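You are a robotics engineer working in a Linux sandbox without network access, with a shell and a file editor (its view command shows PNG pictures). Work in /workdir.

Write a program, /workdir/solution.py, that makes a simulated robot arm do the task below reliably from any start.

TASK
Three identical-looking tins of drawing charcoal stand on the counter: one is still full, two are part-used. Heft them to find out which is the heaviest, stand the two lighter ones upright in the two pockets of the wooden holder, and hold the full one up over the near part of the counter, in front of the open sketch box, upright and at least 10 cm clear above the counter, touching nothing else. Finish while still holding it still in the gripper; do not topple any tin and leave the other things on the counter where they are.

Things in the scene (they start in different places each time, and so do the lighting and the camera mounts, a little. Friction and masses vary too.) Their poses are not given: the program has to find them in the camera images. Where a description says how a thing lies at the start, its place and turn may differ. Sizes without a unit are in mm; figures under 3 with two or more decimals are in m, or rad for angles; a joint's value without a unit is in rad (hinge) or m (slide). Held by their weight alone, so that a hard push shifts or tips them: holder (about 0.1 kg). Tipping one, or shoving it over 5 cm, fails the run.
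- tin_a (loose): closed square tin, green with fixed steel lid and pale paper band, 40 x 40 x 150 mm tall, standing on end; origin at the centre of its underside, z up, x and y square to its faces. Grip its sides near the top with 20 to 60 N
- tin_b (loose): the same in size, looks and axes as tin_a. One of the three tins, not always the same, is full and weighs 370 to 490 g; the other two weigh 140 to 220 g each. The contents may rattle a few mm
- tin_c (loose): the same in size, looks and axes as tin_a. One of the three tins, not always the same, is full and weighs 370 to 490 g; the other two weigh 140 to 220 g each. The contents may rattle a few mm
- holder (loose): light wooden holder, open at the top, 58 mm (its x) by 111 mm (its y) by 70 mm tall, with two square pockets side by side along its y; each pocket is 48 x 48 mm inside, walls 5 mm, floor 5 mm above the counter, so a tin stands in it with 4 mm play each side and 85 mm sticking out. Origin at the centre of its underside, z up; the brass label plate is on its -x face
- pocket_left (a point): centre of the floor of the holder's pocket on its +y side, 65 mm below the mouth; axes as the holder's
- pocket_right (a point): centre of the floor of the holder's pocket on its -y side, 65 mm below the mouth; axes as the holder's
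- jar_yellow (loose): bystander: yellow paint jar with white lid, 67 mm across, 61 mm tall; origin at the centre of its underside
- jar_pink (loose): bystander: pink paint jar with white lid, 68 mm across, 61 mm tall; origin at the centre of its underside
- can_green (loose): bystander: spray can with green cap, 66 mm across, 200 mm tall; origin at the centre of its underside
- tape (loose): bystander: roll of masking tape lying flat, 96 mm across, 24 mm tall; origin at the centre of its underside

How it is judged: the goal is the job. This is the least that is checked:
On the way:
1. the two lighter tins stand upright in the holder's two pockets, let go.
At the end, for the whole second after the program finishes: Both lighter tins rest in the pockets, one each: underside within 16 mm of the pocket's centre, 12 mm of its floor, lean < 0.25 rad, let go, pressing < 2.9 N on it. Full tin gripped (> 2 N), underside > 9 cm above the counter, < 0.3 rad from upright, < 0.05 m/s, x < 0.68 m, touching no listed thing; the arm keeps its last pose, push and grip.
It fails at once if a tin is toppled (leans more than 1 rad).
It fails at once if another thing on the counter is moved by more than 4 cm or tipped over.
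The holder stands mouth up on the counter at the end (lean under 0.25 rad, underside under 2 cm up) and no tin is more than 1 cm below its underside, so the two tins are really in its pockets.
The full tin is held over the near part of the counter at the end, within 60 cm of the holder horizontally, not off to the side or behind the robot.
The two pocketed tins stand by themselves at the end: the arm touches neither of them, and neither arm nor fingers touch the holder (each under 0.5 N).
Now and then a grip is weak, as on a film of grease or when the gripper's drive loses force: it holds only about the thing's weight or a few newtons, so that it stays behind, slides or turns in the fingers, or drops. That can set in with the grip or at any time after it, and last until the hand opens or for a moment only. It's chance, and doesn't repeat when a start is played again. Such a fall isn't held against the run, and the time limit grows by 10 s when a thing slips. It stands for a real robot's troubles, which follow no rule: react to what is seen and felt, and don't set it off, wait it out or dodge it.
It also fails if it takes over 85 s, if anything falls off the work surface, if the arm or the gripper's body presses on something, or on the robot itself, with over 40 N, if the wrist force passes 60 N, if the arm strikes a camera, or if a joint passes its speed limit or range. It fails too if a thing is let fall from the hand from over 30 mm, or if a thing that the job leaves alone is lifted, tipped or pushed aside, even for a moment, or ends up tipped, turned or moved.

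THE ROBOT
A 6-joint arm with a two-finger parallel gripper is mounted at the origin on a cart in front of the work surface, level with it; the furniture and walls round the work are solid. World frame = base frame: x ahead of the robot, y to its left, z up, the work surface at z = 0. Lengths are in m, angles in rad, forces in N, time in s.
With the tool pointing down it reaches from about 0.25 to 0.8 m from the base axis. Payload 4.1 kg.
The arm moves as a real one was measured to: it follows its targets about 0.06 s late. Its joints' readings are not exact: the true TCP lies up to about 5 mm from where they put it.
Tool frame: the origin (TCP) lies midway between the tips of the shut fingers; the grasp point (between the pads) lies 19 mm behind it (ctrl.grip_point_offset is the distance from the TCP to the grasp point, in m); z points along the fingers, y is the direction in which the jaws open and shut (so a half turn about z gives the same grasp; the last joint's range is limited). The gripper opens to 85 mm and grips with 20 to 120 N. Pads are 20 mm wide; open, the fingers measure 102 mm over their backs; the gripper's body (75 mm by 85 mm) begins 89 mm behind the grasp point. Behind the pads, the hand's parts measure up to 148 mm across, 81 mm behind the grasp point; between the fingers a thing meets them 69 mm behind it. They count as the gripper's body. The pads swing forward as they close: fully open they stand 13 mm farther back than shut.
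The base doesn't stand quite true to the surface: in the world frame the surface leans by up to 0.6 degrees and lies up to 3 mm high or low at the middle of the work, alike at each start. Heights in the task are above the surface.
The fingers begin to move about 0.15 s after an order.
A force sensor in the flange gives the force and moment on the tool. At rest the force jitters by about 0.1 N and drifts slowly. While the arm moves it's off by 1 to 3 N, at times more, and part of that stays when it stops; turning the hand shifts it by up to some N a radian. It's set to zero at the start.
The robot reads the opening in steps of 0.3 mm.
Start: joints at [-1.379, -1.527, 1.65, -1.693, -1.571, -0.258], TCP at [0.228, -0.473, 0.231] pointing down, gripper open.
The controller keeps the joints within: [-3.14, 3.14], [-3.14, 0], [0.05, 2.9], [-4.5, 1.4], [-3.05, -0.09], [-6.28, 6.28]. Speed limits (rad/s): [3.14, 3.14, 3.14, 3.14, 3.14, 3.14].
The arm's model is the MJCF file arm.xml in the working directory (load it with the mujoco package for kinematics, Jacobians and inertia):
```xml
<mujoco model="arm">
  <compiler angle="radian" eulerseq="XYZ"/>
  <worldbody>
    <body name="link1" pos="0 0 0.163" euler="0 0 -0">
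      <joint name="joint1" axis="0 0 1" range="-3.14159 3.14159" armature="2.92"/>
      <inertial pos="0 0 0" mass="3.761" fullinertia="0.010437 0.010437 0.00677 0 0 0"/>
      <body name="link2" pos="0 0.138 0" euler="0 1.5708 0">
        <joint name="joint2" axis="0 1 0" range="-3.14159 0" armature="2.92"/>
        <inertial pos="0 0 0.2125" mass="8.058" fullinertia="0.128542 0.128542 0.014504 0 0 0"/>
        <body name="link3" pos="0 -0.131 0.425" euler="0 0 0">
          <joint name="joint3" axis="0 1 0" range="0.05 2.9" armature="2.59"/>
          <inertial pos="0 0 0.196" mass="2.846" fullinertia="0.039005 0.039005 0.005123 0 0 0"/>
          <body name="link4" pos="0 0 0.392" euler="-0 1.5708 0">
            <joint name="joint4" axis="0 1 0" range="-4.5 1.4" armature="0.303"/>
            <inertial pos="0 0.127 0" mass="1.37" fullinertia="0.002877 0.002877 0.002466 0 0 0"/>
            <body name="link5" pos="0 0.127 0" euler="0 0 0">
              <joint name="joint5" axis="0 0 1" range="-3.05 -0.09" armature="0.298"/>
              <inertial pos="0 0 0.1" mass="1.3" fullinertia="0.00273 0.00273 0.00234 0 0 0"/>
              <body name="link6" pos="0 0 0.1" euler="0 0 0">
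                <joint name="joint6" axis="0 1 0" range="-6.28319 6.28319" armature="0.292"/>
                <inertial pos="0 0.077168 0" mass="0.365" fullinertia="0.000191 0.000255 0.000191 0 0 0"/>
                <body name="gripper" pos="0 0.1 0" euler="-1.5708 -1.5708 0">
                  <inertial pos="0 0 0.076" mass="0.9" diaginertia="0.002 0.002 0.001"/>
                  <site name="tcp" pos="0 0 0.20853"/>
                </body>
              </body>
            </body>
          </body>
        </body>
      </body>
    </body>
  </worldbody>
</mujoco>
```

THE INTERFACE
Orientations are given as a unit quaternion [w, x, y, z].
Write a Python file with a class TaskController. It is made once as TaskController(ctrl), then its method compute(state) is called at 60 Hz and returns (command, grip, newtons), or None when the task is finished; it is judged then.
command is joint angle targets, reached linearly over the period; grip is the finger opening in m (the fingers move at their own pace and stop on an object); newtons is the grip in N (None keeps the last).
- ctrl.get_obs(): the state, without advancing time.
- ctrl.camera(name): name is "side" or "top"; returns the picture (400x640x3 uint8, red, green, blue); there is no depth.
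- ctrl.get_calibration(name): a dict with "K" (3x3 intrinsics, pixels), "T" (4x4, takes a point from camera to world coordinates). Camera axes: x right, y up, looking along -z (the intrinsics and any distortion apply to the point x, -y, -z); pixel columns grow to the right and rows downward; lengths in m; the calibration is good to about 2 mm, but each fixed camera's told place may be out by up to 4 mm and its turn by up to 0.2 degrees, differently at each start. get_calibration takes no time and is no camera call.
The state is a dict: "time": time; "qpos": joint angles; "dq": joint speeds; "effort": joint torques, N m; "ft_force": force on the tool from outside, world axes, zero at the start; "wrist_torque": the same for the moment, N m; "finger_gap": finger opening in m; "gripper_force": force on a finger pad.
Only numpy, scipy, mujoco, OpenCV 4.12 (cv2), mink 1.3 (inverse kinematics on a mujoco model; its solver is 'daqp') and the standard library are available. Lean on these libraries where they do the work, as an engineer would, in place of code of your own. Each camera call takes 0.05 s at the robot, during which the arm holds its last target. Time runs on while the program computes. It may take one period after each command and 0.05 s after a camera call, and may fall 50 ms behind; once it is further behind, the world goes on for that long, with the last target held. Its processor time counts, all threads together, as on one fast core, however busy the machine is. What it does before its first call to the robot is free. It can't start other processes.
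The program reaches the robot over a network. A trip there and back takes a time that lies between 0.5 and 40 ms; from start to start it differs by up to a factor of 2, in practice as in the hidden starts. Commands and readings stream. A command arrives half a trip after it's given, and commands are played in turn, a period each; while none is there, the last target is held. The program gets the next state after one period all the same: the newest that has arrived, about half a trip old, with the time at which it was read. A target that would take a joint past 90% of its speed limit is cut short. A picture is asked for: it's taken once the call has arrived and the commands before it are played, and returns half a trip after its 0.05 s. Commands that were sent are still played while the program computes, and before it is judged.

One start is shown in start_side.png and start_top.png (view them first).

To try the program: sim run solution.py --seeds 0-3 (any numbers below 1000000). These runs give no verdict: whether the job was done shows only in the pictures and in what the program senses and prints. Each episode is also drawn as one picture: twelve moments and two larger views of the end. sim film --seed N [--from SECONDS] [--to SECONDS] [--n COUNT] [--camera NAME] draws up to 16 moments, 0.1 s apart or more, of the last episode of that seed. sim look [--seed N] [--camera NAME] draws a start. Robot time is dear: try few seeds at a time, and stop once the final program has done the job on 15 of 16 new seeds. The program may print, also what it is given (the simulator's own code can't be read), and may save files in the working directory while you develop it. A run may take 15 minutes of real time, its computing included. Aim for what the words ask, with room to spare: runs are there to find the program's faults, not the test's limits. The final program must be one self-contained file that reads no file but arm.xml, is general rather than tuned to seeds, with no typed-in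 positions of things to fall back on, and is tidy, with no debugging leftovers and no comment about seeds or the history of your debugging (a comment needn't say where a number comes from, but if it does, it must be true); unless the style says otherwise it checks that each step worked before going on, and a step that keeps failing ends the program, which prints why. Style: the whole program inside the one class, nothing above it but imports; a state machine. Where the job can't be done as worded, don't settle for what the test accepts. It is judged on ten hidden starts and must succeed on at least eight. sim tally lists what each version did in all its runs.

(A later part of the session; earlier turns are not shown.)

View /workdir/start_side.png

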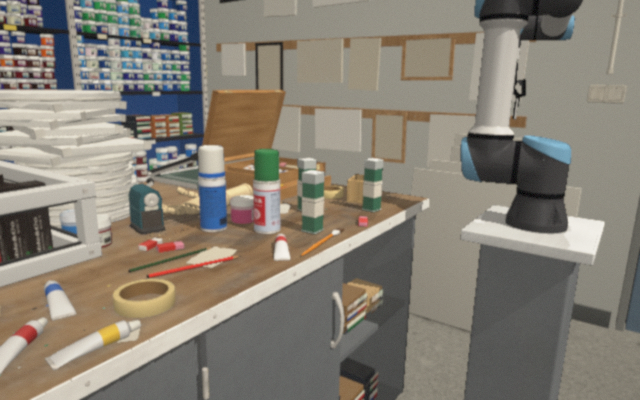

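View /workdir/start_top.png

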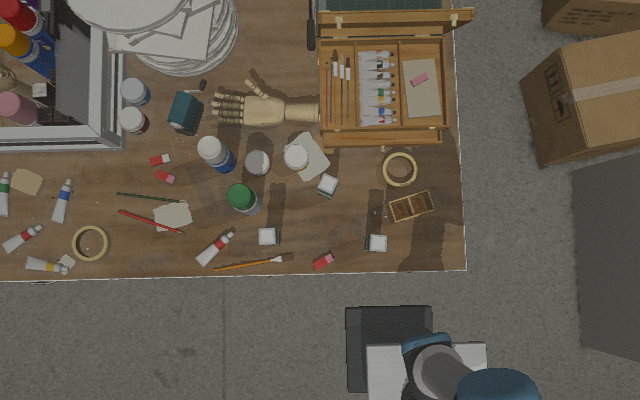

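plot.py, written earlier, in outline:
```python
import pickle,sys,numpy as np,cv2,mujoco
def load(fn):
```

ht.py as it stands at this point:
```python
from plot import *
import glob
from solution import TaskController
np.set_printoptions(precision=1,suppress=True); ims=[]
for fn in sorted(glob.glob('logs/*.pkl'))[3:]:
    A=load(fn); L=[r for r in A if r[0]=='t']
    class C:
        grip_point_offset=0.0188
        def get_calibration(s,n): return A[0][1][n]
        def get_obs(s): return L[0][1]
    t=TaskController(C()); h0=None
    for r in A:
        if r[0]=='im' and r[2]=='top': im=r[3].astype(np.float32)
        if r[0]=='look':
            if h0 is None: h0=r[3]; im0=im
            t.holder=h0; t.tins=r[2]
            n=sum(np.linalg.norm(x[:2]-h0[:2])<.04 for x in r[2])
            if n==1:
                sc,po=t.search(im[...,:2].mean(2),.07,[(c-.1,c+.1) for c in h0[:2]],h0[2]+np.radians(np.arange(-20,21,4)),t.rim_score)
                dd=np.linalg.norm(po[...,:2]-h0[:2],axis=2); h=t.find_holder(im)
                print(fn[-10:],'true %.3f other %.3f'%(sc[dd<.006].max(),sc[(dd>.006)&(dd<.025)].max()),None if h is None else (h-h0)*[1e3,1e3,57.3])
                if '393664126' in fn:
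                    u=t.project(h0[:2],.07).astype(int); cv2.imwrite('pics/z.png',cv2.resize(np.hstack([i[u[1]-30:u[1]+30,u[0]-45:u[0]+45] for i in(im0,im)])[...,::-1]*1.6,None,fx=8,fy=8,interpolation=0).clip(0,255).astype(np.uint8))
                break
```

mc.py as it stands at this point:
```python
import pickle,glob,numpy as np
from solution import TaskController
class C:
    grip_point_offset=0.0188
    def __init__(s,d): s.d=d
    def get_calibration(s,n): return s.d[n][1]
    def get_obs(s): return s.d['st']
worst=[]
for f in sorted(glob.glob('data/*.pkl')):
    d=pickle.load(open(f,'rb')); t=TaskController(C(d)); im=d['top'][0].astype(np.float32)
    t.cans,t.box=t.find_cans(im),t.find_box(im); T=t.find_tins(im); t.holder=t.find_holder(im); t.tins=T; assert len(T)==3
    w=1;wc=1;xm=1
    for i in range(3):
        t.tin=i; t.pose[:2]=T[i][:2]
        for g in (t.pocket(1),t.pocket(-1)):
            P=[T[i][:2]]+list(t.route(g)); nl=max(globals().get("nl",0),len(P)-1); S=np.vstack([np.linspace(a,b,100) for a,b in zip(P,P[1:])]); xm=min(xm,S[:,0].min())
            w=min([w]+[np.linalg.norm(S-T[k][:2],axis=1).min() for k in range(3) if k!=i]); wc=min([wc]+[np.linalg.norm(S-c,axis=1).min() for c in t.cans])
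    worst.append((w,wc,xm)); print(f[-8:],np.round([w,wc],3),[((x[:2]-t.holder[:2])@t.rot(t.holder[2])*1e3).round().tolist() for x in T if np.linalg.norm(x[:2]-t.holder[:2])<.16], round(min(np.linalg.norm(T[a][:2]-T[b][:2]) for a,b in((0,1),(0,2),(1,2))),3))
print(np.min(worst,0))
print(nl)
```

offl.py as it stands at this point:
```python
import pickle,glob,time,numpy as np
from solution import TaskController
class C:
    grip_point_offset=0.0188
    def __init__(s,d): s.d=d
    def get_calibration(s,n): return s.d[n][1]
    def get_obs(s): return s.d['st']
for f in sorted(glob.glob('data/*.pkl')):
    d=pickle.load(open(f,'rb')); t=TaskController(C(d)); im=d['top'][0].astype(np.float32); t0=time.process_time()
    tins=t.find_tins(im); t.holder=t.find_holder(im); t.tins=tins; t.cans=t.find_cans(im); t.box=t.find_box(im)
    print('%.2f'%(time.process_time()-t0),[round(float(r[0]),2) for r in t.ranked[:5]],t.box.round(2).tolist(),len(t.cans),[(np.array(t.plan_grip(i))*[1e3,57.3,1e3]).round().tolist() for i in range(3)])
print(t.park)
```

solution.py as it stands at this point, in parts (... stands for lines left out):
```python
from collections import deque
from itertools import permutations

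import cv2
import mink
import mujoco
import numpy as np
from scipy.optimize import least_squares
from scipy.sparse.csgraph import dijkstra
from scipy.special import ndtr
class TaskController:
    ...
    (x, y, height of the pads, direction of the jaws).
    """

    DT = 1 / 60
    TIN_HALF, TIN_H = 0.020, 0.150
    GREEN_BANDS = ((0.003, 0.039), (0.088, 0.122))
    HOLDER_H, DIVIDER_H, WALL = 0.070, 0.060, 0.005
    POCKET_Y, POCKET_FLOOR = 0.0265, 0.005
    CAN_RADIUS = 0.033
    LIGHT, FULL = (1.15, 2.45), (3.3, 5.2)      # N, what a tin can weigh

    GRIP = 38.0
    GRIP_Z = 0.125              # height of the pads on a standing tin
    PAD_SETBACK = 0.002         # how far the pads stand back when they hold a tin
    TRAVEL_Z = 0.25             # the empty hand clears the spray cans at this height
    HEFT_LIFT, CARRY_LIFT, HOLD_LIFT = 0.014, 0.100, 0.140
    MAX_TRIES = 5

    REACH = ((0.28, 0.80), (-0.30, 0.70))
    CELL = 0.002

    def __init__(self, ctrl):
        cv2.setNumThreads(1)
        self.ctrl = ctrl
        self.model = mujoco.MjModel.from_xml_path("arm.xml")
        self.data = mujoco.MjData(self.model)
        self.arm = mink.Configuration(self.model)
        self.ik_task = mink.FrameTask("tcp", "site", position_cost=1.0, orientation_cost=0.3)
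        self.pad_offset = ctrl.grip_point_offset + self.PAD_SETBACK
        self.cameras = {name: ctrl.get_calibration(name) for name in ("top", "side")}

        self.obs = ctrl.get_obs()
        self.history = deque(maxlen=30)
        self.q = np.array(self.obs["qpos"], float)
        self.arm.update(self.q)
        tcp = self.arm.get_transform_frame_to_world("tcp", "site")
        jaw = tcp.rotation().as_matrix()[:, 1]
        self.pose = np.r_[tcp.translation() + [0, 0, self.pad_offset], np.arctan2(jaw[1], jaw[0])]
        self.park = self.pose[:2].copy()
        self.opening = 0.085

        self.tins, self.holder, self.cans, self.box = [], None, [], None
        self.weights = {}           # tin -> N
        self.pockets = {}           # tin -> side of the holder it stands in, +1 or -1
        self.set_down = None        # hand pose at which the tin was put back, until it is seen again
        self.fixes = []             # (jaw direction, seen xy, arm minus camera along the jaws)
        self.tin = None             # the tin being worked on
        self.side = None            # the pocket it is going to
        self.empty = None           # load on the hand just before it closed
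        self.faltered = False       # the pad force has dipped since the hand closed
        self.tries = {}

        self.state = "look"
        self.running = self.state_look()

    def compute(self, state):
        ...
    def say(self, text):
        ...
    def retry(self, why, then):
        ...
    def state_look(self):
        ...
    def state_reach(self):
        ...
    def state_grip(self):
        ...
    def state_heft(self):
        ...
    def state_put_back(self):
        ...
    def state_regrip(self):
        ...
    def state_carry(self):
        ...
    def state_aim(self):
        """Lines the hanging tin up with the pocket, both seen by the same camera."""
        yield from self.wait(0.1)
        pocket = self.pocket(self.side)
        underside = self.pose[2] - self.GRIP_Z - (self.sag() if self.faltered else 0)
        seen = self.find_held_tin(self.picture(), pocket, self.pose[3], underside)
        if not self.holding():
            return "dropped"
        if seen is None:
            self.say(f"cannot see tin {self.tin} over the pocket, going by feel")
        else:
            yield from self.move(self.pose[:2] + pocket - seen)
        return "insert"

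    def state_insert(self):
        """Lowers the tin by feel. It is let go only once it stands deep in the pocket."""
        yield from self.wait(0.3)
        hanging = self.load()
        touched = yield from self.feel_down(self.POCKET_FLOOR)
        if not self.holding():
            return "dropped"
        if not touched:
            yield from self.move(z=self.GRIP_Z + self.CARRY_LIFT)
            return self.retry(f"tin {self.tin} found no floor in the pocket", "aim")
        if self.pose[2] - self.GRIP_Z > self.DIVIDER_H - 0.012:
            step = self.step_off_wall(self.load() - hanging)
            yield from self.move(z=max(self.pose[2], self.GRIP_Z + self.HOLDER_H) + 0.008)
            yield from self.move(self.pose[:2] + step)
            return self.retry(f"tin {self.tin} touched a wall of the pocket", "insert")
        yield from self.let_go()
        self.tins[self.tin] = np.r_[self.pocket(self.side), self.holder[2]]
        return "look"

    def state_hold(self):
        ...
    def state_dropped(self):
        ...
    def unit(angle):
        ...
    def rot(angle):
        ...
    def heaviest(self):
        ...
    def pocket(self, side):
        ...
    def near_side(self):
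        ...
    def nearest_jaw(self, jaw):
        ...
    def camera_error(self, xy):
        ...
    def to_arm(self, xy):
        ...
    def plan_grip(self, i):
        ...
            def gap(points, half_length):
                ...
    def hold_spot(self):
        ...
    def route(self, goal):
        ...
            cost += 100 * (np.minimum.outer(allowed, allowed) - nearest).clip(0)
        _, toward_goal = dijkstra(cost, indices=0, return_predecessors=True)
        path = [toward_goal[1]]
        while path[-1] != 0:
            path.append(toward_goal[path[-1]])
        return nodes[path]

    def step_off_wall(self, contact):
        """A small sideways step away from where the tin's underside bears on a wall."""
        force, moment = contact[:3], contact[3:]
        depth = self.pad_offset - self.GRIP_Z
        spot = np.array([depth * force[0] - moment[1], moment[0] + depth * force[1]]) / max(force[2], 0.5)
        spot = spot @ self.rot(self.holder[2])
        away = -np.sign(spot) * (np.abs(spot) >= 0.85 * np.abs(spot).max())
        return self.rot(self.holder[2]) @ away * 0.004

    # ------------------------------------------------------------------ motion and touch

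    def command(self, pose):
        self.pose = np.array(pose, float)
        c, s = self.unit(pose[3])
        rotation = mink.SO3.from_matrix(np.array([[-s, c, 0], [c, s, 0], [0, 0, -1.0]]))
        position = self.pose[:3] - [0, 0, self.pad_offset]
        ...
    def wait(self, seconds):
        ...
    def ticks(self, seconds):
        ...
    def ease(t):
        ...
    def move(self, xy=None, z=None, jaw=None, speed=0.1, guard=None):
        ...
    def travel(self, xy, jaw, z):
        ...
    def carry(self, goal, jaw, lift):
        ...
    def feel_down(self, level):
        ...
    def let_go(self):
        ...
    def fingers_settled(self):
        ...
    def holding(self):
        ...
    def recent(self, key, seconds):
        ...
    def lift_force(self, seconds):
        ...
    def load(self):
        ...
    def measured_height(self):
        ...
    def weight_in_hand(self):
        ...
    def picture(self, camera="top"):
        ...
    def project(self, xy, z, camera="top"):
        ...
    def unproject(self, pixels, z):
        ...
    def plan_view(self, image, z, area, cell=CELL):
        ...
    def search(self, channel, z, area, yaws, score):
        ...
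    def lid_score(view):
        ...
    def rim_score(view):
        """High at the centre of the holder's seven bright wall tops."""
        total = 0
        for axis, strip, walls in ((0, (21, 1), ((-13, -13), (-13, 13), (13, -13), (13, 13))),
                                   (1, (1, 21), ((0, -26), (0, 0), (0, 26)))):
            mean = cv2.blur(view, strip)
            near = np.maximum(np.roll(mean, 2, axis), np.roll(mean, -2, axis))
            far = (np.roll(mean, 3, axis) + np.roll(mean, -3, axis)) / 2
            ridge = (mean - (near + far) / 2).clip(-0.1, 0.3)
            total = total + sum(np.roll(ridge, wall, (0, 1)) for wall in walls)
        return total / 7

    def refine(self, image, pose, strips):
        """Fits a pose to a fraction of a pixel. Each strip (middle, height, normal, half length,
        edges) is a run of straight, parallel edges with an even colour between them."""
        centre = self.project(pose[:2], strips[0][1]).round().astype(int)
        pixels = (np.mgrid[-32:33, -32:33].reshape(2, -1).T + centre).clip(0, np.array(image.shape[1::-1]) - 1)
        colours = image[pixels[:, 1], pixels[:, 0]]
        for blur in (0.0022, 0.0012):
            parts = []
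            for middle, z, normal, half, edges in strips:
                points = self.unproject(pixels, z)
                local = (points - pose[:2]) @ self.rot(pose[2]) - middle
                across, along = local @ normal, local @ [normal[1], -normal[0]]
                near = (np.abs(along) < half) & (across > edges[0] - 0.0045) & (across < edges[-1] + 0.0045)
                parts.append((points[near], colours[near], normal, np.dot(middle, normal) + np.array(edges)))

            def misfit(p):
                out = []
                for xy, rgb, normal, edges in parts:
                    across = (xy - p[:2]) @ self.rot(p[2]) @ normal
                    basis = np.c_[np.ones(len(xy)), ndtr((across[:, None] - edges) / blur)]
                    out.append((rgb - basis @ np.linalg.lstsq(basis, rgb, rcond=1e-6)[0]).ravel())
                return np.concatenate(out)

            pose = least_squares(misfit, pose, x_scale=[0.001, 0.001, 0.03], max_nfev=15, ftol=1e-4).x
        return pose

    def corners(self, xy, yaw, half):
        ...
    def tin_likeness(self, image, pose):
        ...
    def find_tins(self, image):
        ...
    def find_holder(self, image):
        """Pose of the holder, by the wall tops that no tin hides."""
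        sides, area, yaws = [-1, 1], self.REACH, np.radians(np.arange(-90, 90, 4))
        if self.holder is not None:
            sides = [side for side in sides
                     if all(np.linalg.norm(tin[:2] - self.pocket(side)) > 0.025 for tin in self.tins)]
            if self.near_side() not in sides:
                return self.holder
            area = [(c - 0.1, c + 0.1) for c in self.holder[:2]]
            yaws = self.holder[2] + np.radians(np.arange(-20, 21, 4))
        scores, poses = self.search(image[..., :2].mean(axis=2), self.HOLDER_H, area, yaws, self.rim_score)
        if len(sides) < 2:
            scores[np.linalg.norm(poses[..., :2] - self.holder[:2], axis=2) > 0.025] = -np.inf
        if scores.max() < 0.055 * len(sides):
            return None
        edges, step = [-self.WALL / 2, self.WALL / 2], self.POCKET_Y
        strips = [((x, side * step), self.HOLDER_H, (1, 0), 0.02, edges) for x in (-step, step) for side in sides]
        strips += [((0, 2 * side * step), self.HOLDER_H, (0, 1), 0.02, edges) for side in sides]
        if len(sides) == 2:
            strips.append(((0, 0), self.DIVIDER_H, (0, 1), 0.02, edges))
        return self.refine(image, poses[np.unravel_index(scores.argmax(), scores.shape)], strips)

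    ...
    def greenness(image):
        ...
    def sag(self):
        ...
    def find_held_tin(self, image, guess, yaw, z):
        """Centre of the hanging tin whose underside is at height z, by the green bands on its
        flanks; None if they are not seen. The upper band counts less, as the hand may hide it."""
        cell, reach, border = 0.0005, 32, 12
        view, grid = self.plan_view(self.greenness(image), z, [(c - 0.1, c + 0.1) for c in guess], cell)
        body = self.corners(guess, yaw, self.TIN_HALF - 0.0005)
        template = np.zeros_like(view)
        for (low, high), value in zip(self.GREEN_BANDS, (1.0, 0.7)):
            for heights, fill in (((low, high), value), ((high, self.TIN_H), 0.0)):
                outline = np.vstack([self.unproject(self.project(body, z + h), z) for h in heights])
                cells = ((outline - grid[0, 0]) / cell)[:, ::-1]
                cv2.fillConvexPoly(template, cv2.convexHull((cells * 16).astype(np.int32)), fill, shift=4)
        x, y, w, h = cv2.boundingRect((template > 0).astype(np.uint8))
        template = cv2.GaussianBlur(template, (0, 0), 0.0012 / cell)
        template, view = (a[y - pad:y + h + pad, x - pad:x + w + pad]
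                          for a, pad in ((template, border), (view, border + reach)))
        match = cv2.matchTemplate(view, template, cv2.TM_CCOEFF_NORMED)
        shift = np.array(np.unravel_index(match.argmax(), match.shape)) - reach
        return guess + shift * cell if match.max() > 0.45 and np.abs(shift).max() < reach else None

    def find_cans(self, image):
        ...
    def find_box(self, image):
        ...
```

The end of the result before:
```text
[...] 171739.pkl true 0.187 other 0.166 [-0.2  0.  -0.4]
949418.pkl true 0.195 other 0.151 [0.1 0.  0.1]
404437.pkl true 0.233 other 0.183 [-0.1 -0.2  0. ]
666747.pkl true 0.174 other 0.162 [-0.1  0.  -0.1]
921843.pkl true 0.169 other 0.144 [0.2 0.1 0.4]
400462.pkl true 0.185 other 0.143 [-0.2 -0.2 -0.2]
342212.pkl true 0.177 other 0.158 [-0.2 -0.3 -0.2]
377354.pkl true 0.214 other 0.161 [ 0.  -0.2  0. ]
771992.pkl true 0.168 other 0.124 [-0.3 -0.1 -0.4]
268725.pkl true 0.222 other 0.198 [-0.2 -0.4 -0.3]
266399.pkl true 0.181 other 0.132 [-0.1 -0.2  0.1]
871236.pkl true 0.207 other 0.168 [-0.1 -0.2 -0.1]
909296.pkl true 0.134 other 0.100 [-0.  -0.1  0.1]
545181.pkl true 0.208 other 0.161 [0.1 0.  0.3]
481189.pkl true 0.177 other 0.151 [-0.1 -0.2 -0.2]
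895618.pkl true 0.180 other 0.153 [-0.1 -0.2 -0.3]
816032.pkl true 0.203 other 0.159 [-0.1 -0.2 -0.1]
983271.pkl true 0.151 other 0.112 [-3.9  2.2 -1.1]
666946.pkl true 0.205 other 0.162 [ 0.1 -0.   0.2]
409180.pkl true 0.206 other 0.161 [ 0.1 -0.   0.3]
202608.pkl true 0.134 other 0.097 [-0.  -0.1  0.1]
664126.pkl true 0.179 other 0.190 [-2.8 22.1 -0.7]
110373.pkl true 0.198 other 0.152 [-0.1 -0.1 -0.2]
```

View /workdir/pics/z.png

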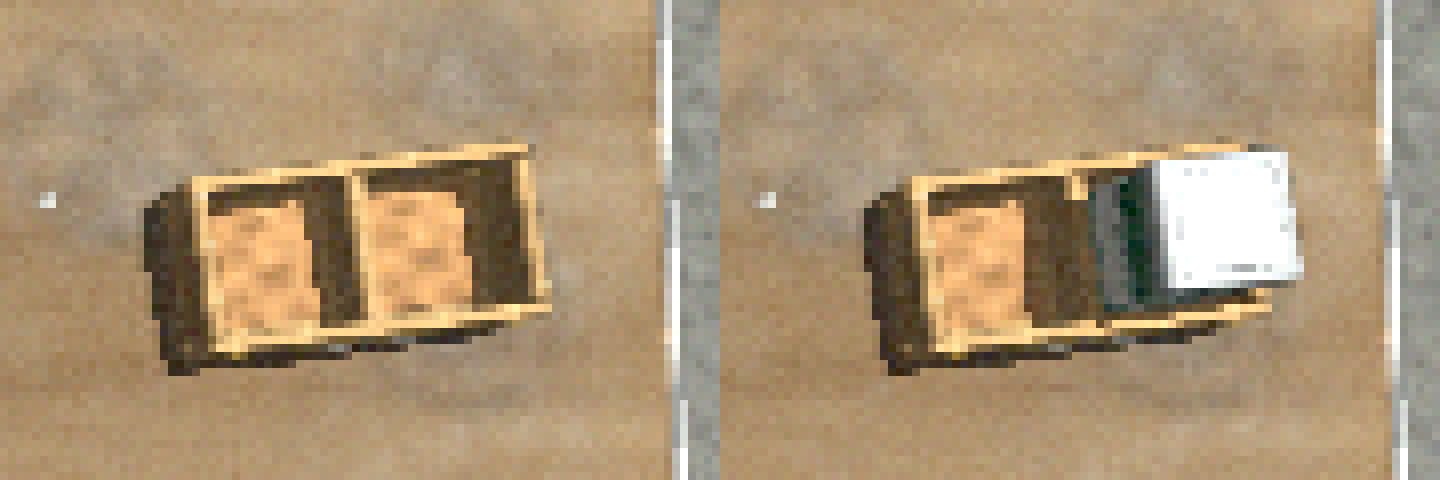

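```bash
cd /workdir; cat > hm.py <<'E'
from plot import *
import glob
from solution import TaskController
I=[]
for f in sorted(glob.glob('data/*.pkl')):
    D=pickle.load(open(f,'rb')); I.append((D['top'][0],{n:D[n][1] for n in('top','side')},D['st']))
for fn in sorted(glob.glob('logs/*.pkl'))[-2:]:
    A=load(fn); I.append((next(r[3] for r in A if r[0]=='im'),A[0][1],A[1][1]))
def mk(wfar,cl,wc):
    def rim_score(view):
        total = 0
        for axis, strip, walls,w in ((0, (21, 1), ((-13, -13), (-13, 13), (13, -13), (13, 13)),1),(1, (1, 21), ((0, -26), (0, 0), (0, 26)),wc)):
            mean = cv2.blur(view, strip)
            near = np.maximum(np.roll(mean, 2, axis), np.roll(mean, -2, axis))
            far = (np.roll(mean, 3, axis) + np.roll(mean, -3, axis)) / 2
            ridge = (mean - (near*(1-wfar) + far*wfar)).clip(-0.1, cl)
            total = total + w*sum(np.roll(ridge, wall, (0, 1)) for wall in walls)
        return total / (4+3*wc)
    return rim_score
for par in ((.5,.3,1),(.25,.3,1),(.25,.2,1),(.1,.2,1),(.25,.2,1.5),(0,.15,1)):
    o=[]
    for im,cal,st in I:
        class C:
            grip_point_offset=0.0188
            def get_calibration(s,n): return cal[n]
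            def get_obs(s): return st
        t=TaskController(C()); im=im.astype(np.float32); h=t.find_holder(im)
        sc,po=t.search(im[...,:2].mean(2),.07,[(c-.14,c+.14) for c in h[:2]],np.radians(np.arange(-34,35,4)),mk(*par))
        dd=np.linalg.norm(po[...,:2]-h[:2],axis=2); o.append((sc[dd<.006].max(),sc[dd>.008].max()))
    o=np.array(o); print(par,'min true %.3f'%o[:,0].min(),'worst ratios',np.sort(o[:,1]/o[:,0])[-5:].round(2))
E
python hm.py
```

```text
(0.5, 0.3, 1) min true 0.192 worst ratios [0.77 0.77 0.79 0.8  0.81]
(0.25, 0.3, 1) min true 0.154 worst ratios [0.78 0.78 0.78 0.83 0.83]
(0.25, 0.2, 1) min true 0.129 worst ratios [0.8  0.82 0.83 0.85 0.87]
(0.1, 0.2, 1) min true 0.109 worst ratios [0.83 0.84 0.85 0.89 0.89]
(0.25, 0.2, 1.5) min true 0.127 worst ratios [0.77 0.79 0.83 0.86 0.87]
(0, 0.15, 1) min true 0.079 worst ratios [0.9  0.91 0.92 0.93 0.94]
```

```bash
cd /workdir; python - <<'E'
s=open('hm.py').read()
s=s.replace("def mk(wfar,cl,wc):","def mk(wfar,cl,wc,we):")
s=s.replace("        return total / (4+3*wc)","            if axis==0: total=total-we*sum(np.roll(ridge.clip(0),(a,b),(0,1)) for a in(-13,13) for b in(-39,39))\n        return total / (4+3*wc)")
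s=s.replace("((.5,.3,1),(.25,.3,1),(.25,.2,1),(.1,.2,1),(.25,.2,1.5),(0,.15,1))","((.5,.3,1,.5),(.5,.3,1,1),(.5,.3,2,0),(.5,.3,2,1),(.4,.3,1.5,1),(.5,.4,1.5,1))")
open('hm.py','w').write(s)
E
python hm.py
```

```text
(0.5, 0.3, 1, 0.5) min true 0.192 worst ratios [0.71 0.74 0.76 0.76 0.78]
(0.5, 0.3, 1, 1) min true 0.191 worst ratios [0.7  0.71 0.76 0.76 0.78]
(0.5, 0.3, 2, 0) min true 0.194 worst ratios [0.76 0.76 0.81 0.85 0.85]
(0.5, 0.3, 2, 1) min true 0.193 worst ratios [0.71 0.72 0.75 0.85 0.85]
(0.4, 0.3, 1.5, 1) min true 0.176 worst ratios [0.72 0.72 0.73 0.78 0.81]
(0.5, 0.4, 1.5, 1) min true 0.199 worst ratios [0.7  0.7  0.72 0.76 0.76]
```

```bash
cd /workdir; python - <<'E'
s=open('solution.py').read()
def rep(a,b):
    global s
    assert s.count(a)==1,a
    s=s.replace(a,b)
def between(a,b,new):
    global s
    i=s.index(a); j=s.index(b,i); s=s[:i]+new+s[j:]
between('        """High at the centre of the holder','    def refine','''        """High at the centre of the holder's seven bright wall tops, if the long ones end where they should."""
        total = 0
        for axis, strip, walls, beyond in (
                (0, (21, 1), list(product((-13, 13), (-13, 13))), list(product((-13, 13), (-39, 39)))),
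                (1, (1, 21), [(0, -26), (0, 0), (0, 26)], [])):
            mean = cv2.blur(view, strip)
            near = np.maximum(np.roll(mean, 2, axis), np.roll(mean, -2, axis))
            far = (np.roll(mean, 3, axis) + np.roll(mean, -3, axis)) / 2
            ridge = (mean - (near + far) / 2).clip(-0.1, 0.3)
            total = total + sum(np.roll(ridge, place, (0, 1)) for place in walls)
            total = total - sum(np.roll(ridge.clip(0), place, (0, 1)) for place in beyond)
        return total / 7

''')
rep("import permutations","import permutations, product")
rep('''        """Pose of the holder, by the wall tops that no tin hides."""''','''        """Pose of the holder, by the wall tops that no tin hides. Shadows can pass for the walls
        of a half-hidden holder, so it is sought only where its pocket fits round the tin in it."""''')
rep('''            scores[np.linalg.norm(poses[..., :2] - self.holder[:2], axis=2) > 0.025] = -np.inf
        if scores.max() < 0.055 * len(sides):''','''            pocket = self.pocket(-sides[0])
            shift = min((tin[:2] - pocket for tin in self.tins), key=np.linalg.norm)
            scores[np.linalg.norm(poses[..., :2] - self.holder[:2] - shift, axis=2) > 0.007] = -np.inf
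        if scores.max() < (0.11 if len(sides) == 2 else 0.05):''')
rep("seen = self.find_held_tin(self.picture(), pocket, self.pose[3], underside)","image = (self.picture() + self.picture()) / 2\n        seen = self.find_held_tin(image, pocket, self.pose[3], underside)")
rep("match.max() > 0.45","match.max() > 0.4")
rep('''        """A small sideways step away from where the tin's underside bears on a wall."""
''','''        """A small sideways step away from where the tin's underside bears on a wall."""
        if self.pose[2] - self.GRIP_Z < self.DIVIDER_H + 0.003:     # below the rim: on the divider
            return self.rot(self.holder[2]) @ [0, self.side * 0.004]
''')
open('solution.py','w').write(s)
E
python ht.py; python mc.py | tail -2; python offl.py 2>&1 | tail -1
cat solution.py devtail.py > inj.py; cat >> inj.py <<'E'
_D=TaskController
class TaskController(_D):
    def find_held_tin(s,im,g,yaw,z):
        r=super().find_held_tin(im,g,yaw,z)
        off={(1,-1):(0,.009),(1,1):(.007,.007),(0,-1):(-.008,-.006),(0,1):(0,-.006)}[(int(s.holder[2]>0),s.side)]
        print('  INJECT offset',off); return None if r is None else r-s.rot(s.holder[2])@off
E
sim run inj.py --seeds 1005,1007 | grep -v "printed\|drawn"
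```

```text
625099.pkl true 0.188 other 0.142 [-0.3 -0.4 -0.5]
171739.pkl true 0.186 other 0.151 [-0.2  0.  -0.4]
949418.pkl true 0.193 other 0.134 [0.1 0.  0.1]
404437.pkl true 0.228 other 0.167 [-0.1 -0.2  0. ]
666747.pkl true 0.170 other 0.144 [-0.1  0.  -0.1]
921843.pkl true 0.168 other 0.128 [0.2 0.1 0.4]
400462.pkl true 0.183 other 0.132 [-0.2 -0.2 -0.2]
342212.pkl true 0.167 other 0.142 [-0.2 -0.3 -0.2]
377354.pkl true 0.211 other 0.152 [ 0.  -0.2  0. ]
771992.pkl true 0.166 other 0.115 [-0.3 -0.1 -0.4]
268725.pkl true 0.220 other 0.184 [-0.2 -0.4 -0.3]
266399.pkl true 0.178 other 0.123 [-0.1 -0.2  0.1]
871236.pkl true 0.206 other 0.137 [-0.1 -0.2 -0.1]
909296.pkl true 0.126 other 0.088 [-0.  -0.1  0.1]
545181.pkl true 0.206 other 0.143 [0.1 0.  0.3]
481189.pkl true 0.175 other 0.147 [-0.1 -0.2 -0.2]
895618.pkl true 0.178 other 0.148 [-0.1 -0.2 -0.3]
816032.pkl true 0.202 other 0.142 [-0.1 -0.2 -0.1]
983271.pkl true 0.146 other 0.106 [-3.8  2.1 -0.9]
666946.pkl true 0.202 other 0.148 [ 0.1 -0.   0.2]
409180.pkl true 0.205 other 0.144 [ 0.1 -0.   0.3]
202608.pkl true 0.127 other 0.083 [-0.  -0.1  0.1]
664126.pkl true 0.175 other 0.173 [-0.2 -0.2 -0.5]
110373.pkl true 0.193 other 0.141 [-0.1 -0.1 -0.2]
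[0.06950284 0.08797693 0.36174257]
3
AttributeError: 'TaskController' object has no attribute 'ranked'
seed 1005: ran (57.68 s, 0.69 s of it while the program computed)
  peaks (forces smoothed over 0.04 s; joint_speed as a share of its limit): {'wrist_N': 21.55, 'joint_speed': 0.7}
    logs/1799221572197294308.pkl
      look 0.2 [[511.7, 406.1, 13.8], [481.5, 233.3, 78.0], [597.2, 266.2, 58.7], [471.2, -6.1, 6.4]] c [0. 0.] {}
    [  5.7 s] tin 1 weighs 4.11 N
      look 9.1 [[511.8, 406.0, 14.0], [480.4, 230.3, 77.8], [597.2, 266.2, 58.9], [471.2, -6.1, 6.4]] c [0.6 2.9] {}
    [ 14.2 s] tin 2 weighs 1.64 N
      look 17.6 [[511.7, 406.1, 13.9], [480.4, 230.3, 77.8], [595.1, 267.6, 58.2], [471.2, -6.1, 6.3]] c [3.  2.4] {}
    [ 22.9 s] tin 0 weighs 1.97 N
      aim [ 0.7 -2.6]
      INJECT offset (0, 0.009)
      feel True 53.2
    [ 30.3 s] tin 0 touched a wall of the pocket
      feel True 53.2
    [ 32.4 s] tin 0 touched a wall of the pocket
      look 38.1 [[474.3, -31.6, 5.2], [480.4, 230.3, 77.8], [595.1, 267.6, 58.3], [471.0, -6.3, 5.8]] c [3.  2.4] {0: [0.7, 1.0]}
    [ 45.0 s] tin 2 weighs 1.63 N
      aim [1.1 1.4]
      INJECT offset (0.007, 0.007)
      feel True 64.0
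    [ 50.4 s] tin 2 touched a wall of the pocket
      feel True 63.7
    [ 51.9 s] tin 2 touched a wall of the pocket
      feel True 63.7
    [ 53.4 s] tin 2 touched a wall of the pocket
      feel True 63.6
    [ 54.9 s] tin 2 touched a wall of the pocket
      feel True 63.6
    [ 56.4 s] giving up after 5 tries: tin 2 touched a wall of the pocket
seed 1007: ran (75.09 s, 0.82 s of it while the program computed)
  peaks (forces smoothed over 0.04 s; joint_speed as a share of its limit): {'wrist_N': 21.87, 'joint_speed': 0.71}
    logs/1799221572213802087.pkl
      look 0.2 [[496.4, 365.7, 29.2], [508.9, 180.3, 82.8], [598.3, 240.4, 9.3], [475.1, 27.9, -13.9]] c [0. 0.] {}
    [  7.1 s] tin 0 weighs 1.61 N
      look 10.6 [[496.8, 365.4, 29.1], [508.9, 180.4, 82.9], [598.3, 240.5, 9.2], [475.1, 27.9, -13.9]] c [-0.2  0.4] {}
    [ 15.7 s] tin 2 weighs 1.71 N
      look 18.9 [[497.0, 365.4, 29.2], [508.9, 180.3, 82.8], [594.7, 239.9, 8.9], [475.1, 27.9, -13.9]] c [-0.2  0.4] {}
    [ 24.1 s] tin 1 weighs 4.45 N
      look 27.4 [[497.0, 365.4, 29.2], [507.6, 180.5, 82.9], [594.7, 239.9, 9.0], [475.1, 27.8, -13.9]] c [1.1 1.1] {}
    [ 32.6 s] tin 0 weighs 1.60 N
      aim [ 0.1 -0.5]
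      INJECT offset (-0.008, -0.006)
      feel True 63.2
    [ 38.7 s] tin 0 touched a wall of the pocket
      feel True 63.2
    [ 40.2 s] tin 0 touched a wall of the pocket
      look 46.0 [[468.0, -0.4, 75.7], [507.6, 180.5, 82.9], [594.7, 239.9, 9.0], [475.0, 27.8, -14.1]] c [1.1 1.1] {0: [0.1, -2.5]}
    [ 52.0 s] tin 2 weighs 1.70 N
      aim [ 2.2 -2.5]
      INJECT offset (0, -0.006)
      feel True 54.6
    [ 58.1 s] tin 2 touched a wall of the pocket
      look 63.9 [[468.0, -0.4, 75.7], [507.6, 180.5, 82.9], [481.3, 50.4, 75.8], [475.0, 27.8, -14.1]] c [1.1 1.1] {0: [0.1, -2.6], 2: [0.7, -3.1]}
    [ 70.0 s] tin 1 weighs 4.48 N
      sag -1.9
      sag -1.9
    [ 73.8 s] done: tin 1 is the full one and is held up, the others stand in the holder
2 run
```

```bash
cd /workdir; python - <<'E'
s=open('solution.py').read()
def rep(a,b):
    global s
    assert s.count(a)==1,a
    s=s.replace(a,b)
def between(a,b,new):
    global s
    i=s.index(a); j=s.index(b,i); s=s[:i]+new+s[j:]
between('    def step_off_wall','    # ------------------------------------------------------------------ motion','''    def note_touch(self, contact):
        """Records which walls can be under the tin, by the height and the place of the contact."""
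        force, moment = contact[:3], contact[3:]
        depth = self.pad_offset - self.GRIP_Z
        spot = np.array([depth * force[0] - moment[1], moment[0] + depth * force[1]]) / max(force[2], 0.5)
        if self.pose[2] - self.GRIP_Z < self.DIVIDER_H + 0.003:
            walls = np.array([(0, -self.side)])
        else:
            walls = np.array([(1, 0), (-1, 0), (0, self.side)])
        walls = walls @ self.rot(self.holder[2]).T
        self.touches.append((self.pose[:2].copy(), walls, 0.05 + ndtr((walls @ spot - 0.009) / 0.004)))

    def likeliest_opening(self):
        """The hand position most likely to fit the pocket, given all the touches so far."""
        offsets = np.dstack(np.mgrid[-18:19, -18:19]) * 0.001
        centres = self.touches[0][0] + offsets
        belief = np.exp(-0.5 * (offsets ** 2).sum(axis=2) / 0.006 ** 2)
        for hand, walls, chances in self.touches:
            overlaps = (hand - centres) @ walls.T > self.PLAY
            belief *= 0.01 + (overlaps * chances).max(axis=2)
        belief = cv2.GaussianBlur(belief, (0, 0), 2.5)
        return centres[np.unravel_index(belief.argmax(), belief.shape)]

''')
rep("POCKET_Y, POCKET_FLOOR = 0.0265, 0.005","POCKET_Y, POCKET_FLOOR, PLAY = 0.0265, 0.005, 0.004")
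rep("            step = self.step_off_wall(self.load() - hanging)\n","            self.note_touch(self.load() - hanging)\n")
rep("self.move(self.pose[:2] + step)","self.move(self.likeliest_opening())")
rep('''        self.empty = None ''','''        self.touches = []           # (hand xy, wall normals, chance of each) where it met that pocket's walls
        self.empty = None ''')
rep('''            yield from self.move(self.pose[:2] + pocket - seen)
''','''            yield from self.move(self.pose[:2] + pocket - seen)
        self.touches = []
''')
rep("MAX_TRIES = 5","MAX_TRIES = 6")
open('solution.py','w').write(s)
E
python - <<'E'
s=open('/workdir/inj.py').read(); t=s[s.index('_D=TaskController'):]
t=t.replace("(1,-1):(0,.009)","(1,-1):(-.007,-.008)")
open('/workdir/inj.py','w').write(open('/workdir/solution.py').read()+open('/workdir/devtail.py').read()+t)
E
sim run inj.py --seeds 1005 | grep -v "printed\|drawn"; cat solution.py | sed -n 1,260p; awk 'length>120' solution.py
```

```text
seed 1005: ran (65.74 s, 0.78 s of it while the program computed)
  peaks (forces smoothed over 0.04 s; joint_speed as a share of its limit): {'wrist_N': 17.85, 'joint_speed': 0.7}
    logs/1799221709025698252.pkl
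      look 0.2 [[511.7, 406.1, 13.8], [481.5, 233.3, 78.0], [597.2, 266.2, 58.7], [471.2, -6.1, 6.4]] c [0. 0.] {}
    [  5.7 s] tin 1 weighs 4.09 N
      look 9.2 [[511.7, 406.1, 13.9], [480.4, 230.2, 77.7], [597.3, 266.1, 58.8], [471.2, -6.1, 6.4]] c [0.6 3. ] {}
    [ 14.3 s] tin 2 weighs 1.65 N
      look 17.6 [[511.8, 406.0, 14.0], [480.4, 230.3, 77.7], [595.0, 267.6, 58.2], [471.2, -6.0, 6.4]] c [3.1 2.4] {}
    [ 22.9 s] tin 0 weighs 1.97 N
      aim [ 0.2 -3. ]
      INJECT offset (-0.007, -0.008)
      feel True 63.1
    [ 29.9 s] tin 0 touched a wall of the pocket
      feel True 63.2
    [ 31.4 s] tin 0 touched a wall of the pocket
      look 37.1 [[474.2, -34.8, 5.4], [480.4, 230.3, 77.8], [595.0, 267.5, 58.2], [471.1, -6.3, 5.9]] c [3.1 2.4] {0: [0.2, -2.3]}
    [ 44.0 s] tin 2 weighs 1.64 N
      aim [1.1 1.4]
      INJECT offset (0.007, 0.007)
      feel True 64.0
    [ 49.4 s] tin 2 touched a wall of the pocket
      feel True 63.6
    [ 50.9 s] tin 2 touched a wall of the pocket
      look 56.7 [[474.3, -34.8, 5.4], [480.4, 230.3, 77.8], [470.5, 19.8, 5.8], [471.1, -6.3, 5.9]] c [3.1 2.4] {0: [0.2, -2.3], 2: [2.2, -0.5]}
    [ 61.9 s] tin 1 weighs 4.14 N
      sag 1.2
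      sag 1.2
    [ 64.4 s] done: tin 1 is the full one and is held up, the others stand in the holder
1 run
from collections import deque
from itertools import permutations, product

import cv2
import mink
import mujoco
import numpy as np
from scipy.optimize import least_squares
from scipy.sparse.csgraph import dijkstra
from scipy.special import ndtr


class TaskController:
    """Hefts three tins, stands the two light ones in the holder and holds up the full one.

    A state machine: each state_* method is a generator that yields once per control period
    and returns the name of the next state.

        look -> reach -> grip -> heft -> put_back -> look
                                      -> carry -> aim -> insert -> look
                                      -> hold -> done

    A grip that weakens leads to regrip, a tin that leaves the hand to dropped.

    Poses seen by the top camera are (x, y, yaw). The hand always points down; its pose is
    (x, y, height of the pads, direction of the jaws).
    """

    DT = 1 / 60
    TIN_HALF, TIN_H = 0.020, 0.150
    GREEN_BANDS = ((0.003, 0.039), (0.088, 0.122))
    HOLDER_H, DIVIDER_H, WALL = 0.070, 0.060, 0.005
    POCKET_Y, POCKET_FLOOR, PLAY = 0.0265, 0.005, 0.004
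    CAN_RADIUS = 0.033
    LIGHT, FULL = (1.15, 2.45), (3.3, 5.2)      # N, what a tin can weigh

    GRIP = 38.0
    GRIP_Z = 0.125              # height of the pads on a standing tin
    PAD_SETBACK = 0.002         # how far the pads stand back when they hold a tin
    TRAVEL_Z = 0.25             # the empty hand clears the spray cans at this height
    HEFT_LIFT, CARRY_LIFT, HOLD_LIFT = 0.014, 0.100, 0.140
    MAX_TRIES = 6

    REACH = ((0.28, 0.80), (-0.30, 0.70))
    CELL = 0.002

    def __init__(self, ctrl):
        cv2.setNumThreads(1)
        self.ctrl = ctrl
        self.model = mujoco.MjModel.from_xml_path("arm.xml")
        self.data = mujoco.MjData(self.model)
        self.arm = mink.Configuration(self.model)
        self.ik_task = mink.FrameTask("tcp", "site", position_cost=1.0, orientation_cost=0.3)
        self.pad_offset = ctrl.grip_point_offset + self.PAD_SETBACK
        self.cameras = {name: ctrl.get_calibration(name) for name in ("top", "side")}

        self.obs = ctrl.get_obs()
        self.history = deque(maxlen=30)
        self.q = np.array(self.obs["qpos"], float)
        self.arm.update(self.q)
        tcp = self.arm.get_transform_frame_to_world("tcp", "site")
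        jaw = tcp.rotation().as_matrix()[:, 1]
        self.pose = np.r_[tcp.translation() + [0, 0, self.pad_offset], np.arctan2(jaw[1], jaw[0])]
        self.park = self.pose[:2].copy()
        self.opening = 0.085

        self.tins, self.holder, self.cans, self.box = [], None, [], None
        self.weights = {}           # tin -> N
        self.pockets = {}           # tin -> side of the holder it stands in, +1 or -1
        self.set_down = None        # hand pose at which the tin was put back, until it is seen again
        self.fixes = []             # (jaw direction, seen xy, arm minus camera along the jaws)
        self.tin = None             # the tin being worked on
        self.side = None            # the pocket it is going to
        self.touches = []           # (hand xy, wall normals, chance of each) where it met that pocket's walls
        self.empty = None           # load on the hand just before it closed
        self.faltered = False       # the pad force has dipped since the hand closed
        self.tries = {}

        self.state = "look"
        self.running = self.state_look()

    def compute(self, state):
        self.obs = state
        self.history.append(state)
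        self.faltered |= state["gripper_force"] < 0.7 * self.GRIP
        while self.state not in ("done", "failed"):
            try:
                next(self.running)
                return self.q.copy(), self.opening, self.GRIP
            except StopIteration as end:
                self.state = end.value
                if self.state not in ("done", "failed"):
                    self.running = getattr(self, "state_" + self.state)()
        return None

    def say(self, text):
        print(f"[{self.obs['time']:5.1f} s] {text}")

    def retry(self, why, then):
        """Counts a failed step and gives the state to go on with."""
        self.tries[why] = self.tries.get(why, 0) + 1
        if self.tries[why] < self.MAX_TRIES:
            self.say(why)
            return then
        self.say(f"giving up after {self.MAX_TRIES} tries: {why}")
        return "failed"

    # ------------------------------------------------------------------ states

    def state_look(self):
        """Takes the hand out of the view and finds everything."""
        yield from self.travel(self.park, self.pose[3], self.TRAVEL_Z)
        yield from self.wait(0.1)
        image = self.picture()
        if self.box is None:
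            self.cans, self.box = self.find_cans(image), self.find_box(image)
        tins = self.find_tins(image)
        if len(tins) < 3:
            return self.retry("cannot see three standing tins", "look")
        if self.tins:
            tins = min(permutations(tins),
                       key=lambda order: sum(np.linalg.norm(a[:2] - b[:2]) for a, b in zip(order, self.tins)))
        self.tins = list(tins)
        holder = self.find_holder(image)
        if holder is None or self.box is None:
            return self.retry("cannot see the holder and the sketch box", "look")
        self.holder = holder
        self.pockets = {i: side for i, tin in enumerate(tins) for side in (-1, 1)
                        if np.linalg.norm(tin[:2] - self.pocket(side)) < 0.016}
        if self.set_down is not None:
            jaw, seen = self.unit(self.set_down[3]), tins[self.tin][:2]
            error = jaw @ (self.set_down[:2] - seen)
            if abs(error) < 0.018:
                self.fixes.append((jaw, seen, error))
            self.set_down = None
        return "reach"

    def state_reach(self):
        """Goes to an unweighed tin, else a light one that is not in a pocket, else the full one."""
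        todo = ([i for i in range(3) if i not in self.weights]
                or [i for i in range(3) if i != self.heaviest() and i not in self.pockets]
                or [self.heaviest()])
        self.tin = max(todo, key=lambda i: self.plan_grip(i)[0])
        _, jaw, self.opening = self.plan_grip(self.tin)
        yield from self.travel(self.to_arm(self.tins[self.tin][:2]), self.nearest_jaw(jaw), self.TIN_H + 0.04)
        return "grip"

    def state_grip(self):
        """Lowers the open fingers round the tin and closes them."""
        if not (yield from self.move(z=self.GRIP_Z, speed=0.13, guard=8.0)):
            return self.retry(f"the fingers met something beside tin {self.tin}", "look")
        yield from self.wait(0.35)
        self.empty = self.load()
        self.opening = 0.0
        yield from self.fingers_settled()
        if not self.holding():
            yield from self.let_go()
            return self.retry(f"tin {self.tin} is not standing between the fingers", "look")
        self.faltered = False
        return "heft"

    def state_heft(self):
        """Lifts the tin a little and weighs it, once after rising and once after sinking:
        a tin that slides in the fingers and stays on the counter reads differently each time."""
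        readings = []
        for lift in (self.HEFT_LIFT, self.HEFT_LIFT - 0.004):
            yield from self.move(z=self.GRIP_Z + lift, speed=0.05)
            yield from self.wait(0.33)
            readings.append(self.weight_in_hand())
        weight = np.mean(readings)
        if not self.holding():
            return "dropped"
        if np.ptp(readings) > 0.25 or not any(low < weight < high for low, high in (self.LIGHT, self.FULL)):
            return self.retry(f"tin {self.tin} does not hang freely", "regrip")
        self.say(f"tin {self.tin} weighs {weight:.2f} N")
        self.weights[self.tin] = weight
        if len(self.weights) < 3:
            return "put_back"
        if sum(w > self.FULL[0] for w in self.weights.values()) != 1:
            self.weights = {}
            return self.retry("the weights are not those of one full and two part-used tins", "put_back")
        if self.tin == self.heaviest() and len(self.pockets) < 2:
            return "put_back"
        if self.faltered:
            return self.retry(f"the grip on tin {self.tin} weakened", "regrip")
        return "hold" if self.tin == self.heaviest() else "carry"

    def state_put_back(self):
        """Stands the weighed tin where it was."""
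        standing = yield from self.feel_down(0.0)
        if not self.holding():
            return "dropped"
        self.set_down = self.pose.copy() if standing and not self.faltered else None
        yield from self.let_go()
        return "look"

    def state_regrip(self):
        """Stands the tin on the counter and opens the hand, to take it afresh."""
        yield from self.feel_down(0.0)
        if not self.holding():
            return "dropped"
        yield from self.let_go()
        return "grip" if self.pose[2] < self.GRIP_Z + 0.02 else "look"

    def state_carry(self):
        """Brings the tin over a free pocket with the jaws across the holder.
        The pocket farther from the camera is filled first, so that its tin hides nothing."""
        near = self.near_side()
        self.side = near if -near in self.pockets.values() else -near
        goal = self.to_arm(self.pocket(self.side))
        if not (yield from self.carry(goal, self.nearest_jaw(self.holder[2]), self.CARRY_LIFT)):
            return "dropped"
        return "aim"

    def state_aim(self):
        """Lines the hanging tin up with the pocket, both seen by the same camera."""
        yield from self.wait(0.1)
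        pocket = self.pocket(self.side)
        underside = self.pose[2] - self.GRIP_Z - (self.sag() if self.faltered else 0)
        image = (self.picture() + self.picture()) / 2
        seen = self.find_held_tin(image, pocket, self.pose[3], underside)
        if not self.holding():
            return "dropped"
        if seen is None:
            self.say(f"cannot see tin {self.tin} over the pocket, going by feel")
        else:
            yield from self.move(self.pose[:2] + pocket - seen)
        self.touches = []
        return "insert"

    def state_insert(self):
        """Lowers the tin by feel. It is let go only once it stands deep in the pocket."""
        yield from self.wait(0.3)
        hanging = self.load()
        touched = yield from self.feel_down(self.POCKET_FLOOR)
        if not self.holding():
            return "dropped"
        if not touched:
            yield from self.move(z=self.GRIP_Z + self.CARRY_LIFT)
            return self.retry(f"tin {self.tin} found no floor in the pocket", "aim")
        if self.pose[2] - self.GRIP_Z > self.DIVIDER_H - 0.012:
            self.note_touch(self.load() - hanging)
            yield from self.move(z=max(self.pose[2], self.GRIP_Z + self.HOLDER_H) + 0.008)
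            yield from self.move(self.likeliest_opening())
            return self.retry(f"tin {self.tin} touched a wall of the pocket", "insert")
        yield from self.let_go()
        self.tins[self.tin] = np.r_[self.pocket(self.side), self.holder[2]]
        return "look"

    def state_hold(self):
        """Holds the full tin up and watches that it hangs high and still; if not, takes it back."""
        home = self.pose[:2].copy()
        if not (yield from self.carry(self.hold_spot(), self.pose[3], self.HOLD_LIFT)):
            return "dropped"
        sags = []
        for pause in (0.15, 0.5):
            yield from self.wait(pause)
            sags.append(self.sag())
        yield from self.wait(0.15)
        if not self.holding():
```

```bash
cd /workdir; python - <<'E'
s=open('solution.py').read()
a='''        if self.pose[2] - self.GRIP_Z < self.DIVIDER_H + 0.003:
            walls = np.array([(0, -self.side)])
        else:
            walls = np.array([(1, 0), (-1, 0), (0, self.side)])
        walls = walls @ self.rot(self.holder[2]).T
'''
b='''        divider, rim = [(0, -self.side)], [(1, 0), (-1, 0), (0, self.side)]
        if self.pose[2] - self.GRIP_Z < self.DIVIDER_H + 0.003:
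            walls = divider
        else:
            walls = rim + divider if self.faltered else rim     # a tin that has slid touches early
        walls = np.array(walls) @ self.rot(self.holder[2]).T
'''
assert a in s; open('solution.py','w').write(s.replace(a,b))
E
sim run solution.py --seeds 2000-2007 | grep -v "printed\|drawn"
```

```text
seed 2000: ran (57.67 s, 0.78 s of it while the program computed)
  peaks (forces smoothed over 0.04 s; joint_speed as a share of its limit): {'wrist_N': 10.44, 'joint_speed': 0.69}
    [  5.8 s] tin 2 weighs 4.17 N
    [ 14.3 s] tin 1 weighs 1.60 N
    [ 22.9 s] tin 0 weighs 1.76 N
    [ 39.2 s] tin 1 weighs 1.63 N
    [ 53.5 s] tin 2 weighs 4.21 N
    [ 56.3 s] done: tin 2 is the full one and is held up, the others stand in the holder
seed 2001: ran (59.13 s, 0.78 s of it while the program computed)
  peaks (forces smoothed over 0.04 s; joint_speed as a share of its limit): {'wrist_N': 8.42, 'joint_speed': 0.7}
    [  6.0 s] tin 2 weighs 4.36 N
    [ 15.8 s] tin 1 weighs 1.90 N
    [ 25.1 s] tin 0 weighs 1.83 N
    [ 39.7 s] tin 1 weighs 1.90 N
    [ 54.7 s] tin 2 weighs 4.34 N
    [ 57.8 s] done: tin 2 is the full one and is held up, the others stand in the holder
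seed 2002: ran (68.14 s, 0.93 s of it while the program computed)
  peaks (forces smoothed over 0.04 s; joint_speed as a share of its limit): {'wrist_N': 10.57, 'joint_speed': 0.77}
    [  0.2 s] cannot see three standing tins
    [  6.2 s] tin 1 weighs 1.96 N
    [ 14.8 s] tin 2 weighs 1.63 N
    [ 24.6 s] tin 0 weighs 4.08 N
    [ 28.3 s] cannot see three standing tins
    [ 34.6 s] tin 1 weighs 1.94 N
    [ 48.8 s] tin 2 weighs 1.62 N
    [ 63.7 s] tin 0 weighs 4.06 N
    [ 66.8 s] done: tin 0 is the full one and is held up, the others stand in the holder
seed 2003: ran (67.04 s, 0.77 s of it while the program computed)
  peaks (forces smoothed over 0.04 s; joint_speed as a share of its limit): {'wrist_N': 10.42, 'joint_speed': 0.7}
    [  6.3 s] tin 0 weighs 1.71 N
    [ 14.5 s] tin 1 weighs 4.21 N
    [ 24.0 s] tin 2 weighs 1.47 N
    [ 40.5 s] tin 0 weighs 1.74 N
    [ 55.0 s] tin 1 does not hang freely
    [ 59.7 s] tin 1 weighs 4.16 N
    [ 59.7 s] the grip on tin 1 weakened
    [ 63.1 s] tin 1 weighs 4.19 N
    [ 65.7 s] done: tin 1 is the full one and is held up, the others stand in the holder
seed 2004: ran (81.88 s, 0.84 s of it while the program computed)
  peaks (forces smoothed over 0.04 s; joint_speed as a share of its limit): {'wrist_N': 9.52, 'joint_speed': 0.7}
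    [  6.0 s] tin 1 weighs 1.76 N
    [ 15.6 s] tin 2 weighs 1.98 N
    [ 25.4 s] tin 0 weighs 3.93 N
    [ 33.5 s] tin 1 weighs 1.76 N
    [ 48.2 s] tin 2 weighs 1.97 N
    [ 63.1 s] tin 0 does not hang freely
    [ 77.4 s] tin 0 weighs 3.90 N
    [ 80.6 s] done: tin 0 is the full one and is held up, the others stand in the holder
seed 2005: ran (64.57 s, 0.74 s of it while the program computed)
  peaks (forces smoothed over 0.04 s; joint_speed as a share of its limit): {'wrist_N': 9.62, 'joint_speed': 0.71}
    [  5.7 s] tin 2 does not hang freely
    [ 10.4 s] tin 2 weighs 3.91 N
    [ 19.0 s] tin 1 weighs 1.65 N
    [ 28.8 s] tin 0 weighs 1.84 N
    [ 46.0 s] tin 1 weighs 1.62 N
    [ 60.8 s] tin 2 weighs 3.97 N
    [ 63.2 s] done: tin 2 is the full one and is held up, the others stand in the holder
seed 2006: ran (66.73 s, 0.85 s of it while the program computed)
  peaks (forces smoothed over 0.04 s; joint_speed as a share of its limit): {'wrist_N': 9.03, 'joint_speed': 0.71}
    [  5.5 s] tin 0 weighs 1.60 N
    [ 13.8 s] tin 2 weighs 2.00 N
    [ 22.5 s] tin 1 weighs 4.41 N
    [ 31.9 s] tin 0 weighs 1.61 N
    [ 47.5 s] tin 2 weighs 2.01 N
    [ 62.4 s] tin 1 weighs 4.38 N
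    [ 65.4 s] done: tin 1 is the full one and is held up, the others stand in the holder
seed 2007: ran (72.25 s, 0.89 s of it while the program computed)
  peaks (forces smoothed over 0.04 s; joint_speed as a share of its limit): {'wrist_N': 9.12, 'joint_speed': 0.71}
    [  6.2 s] tin 1 weighs 1.65 N
    [ 15.9 s] tin 2 weighs 1.52 N
    [ 25.7 s] tin 0 weighs 4.05 N
    [ 34.2 s] tin 1 weighs 1.65 N
    [ 34.2 s] the grip on tin 1 weakened
    [ 37.9 s] tin 1 weighs 1.65 N
    [ 52.8 s] tin 2 weighs 1.55 N
    [ 67.7 s] tin 0 weighs 4.06 N
    [ 70.9 s] done: tin 0 is the full one and is held up, the others stand in the holder
8 run
```

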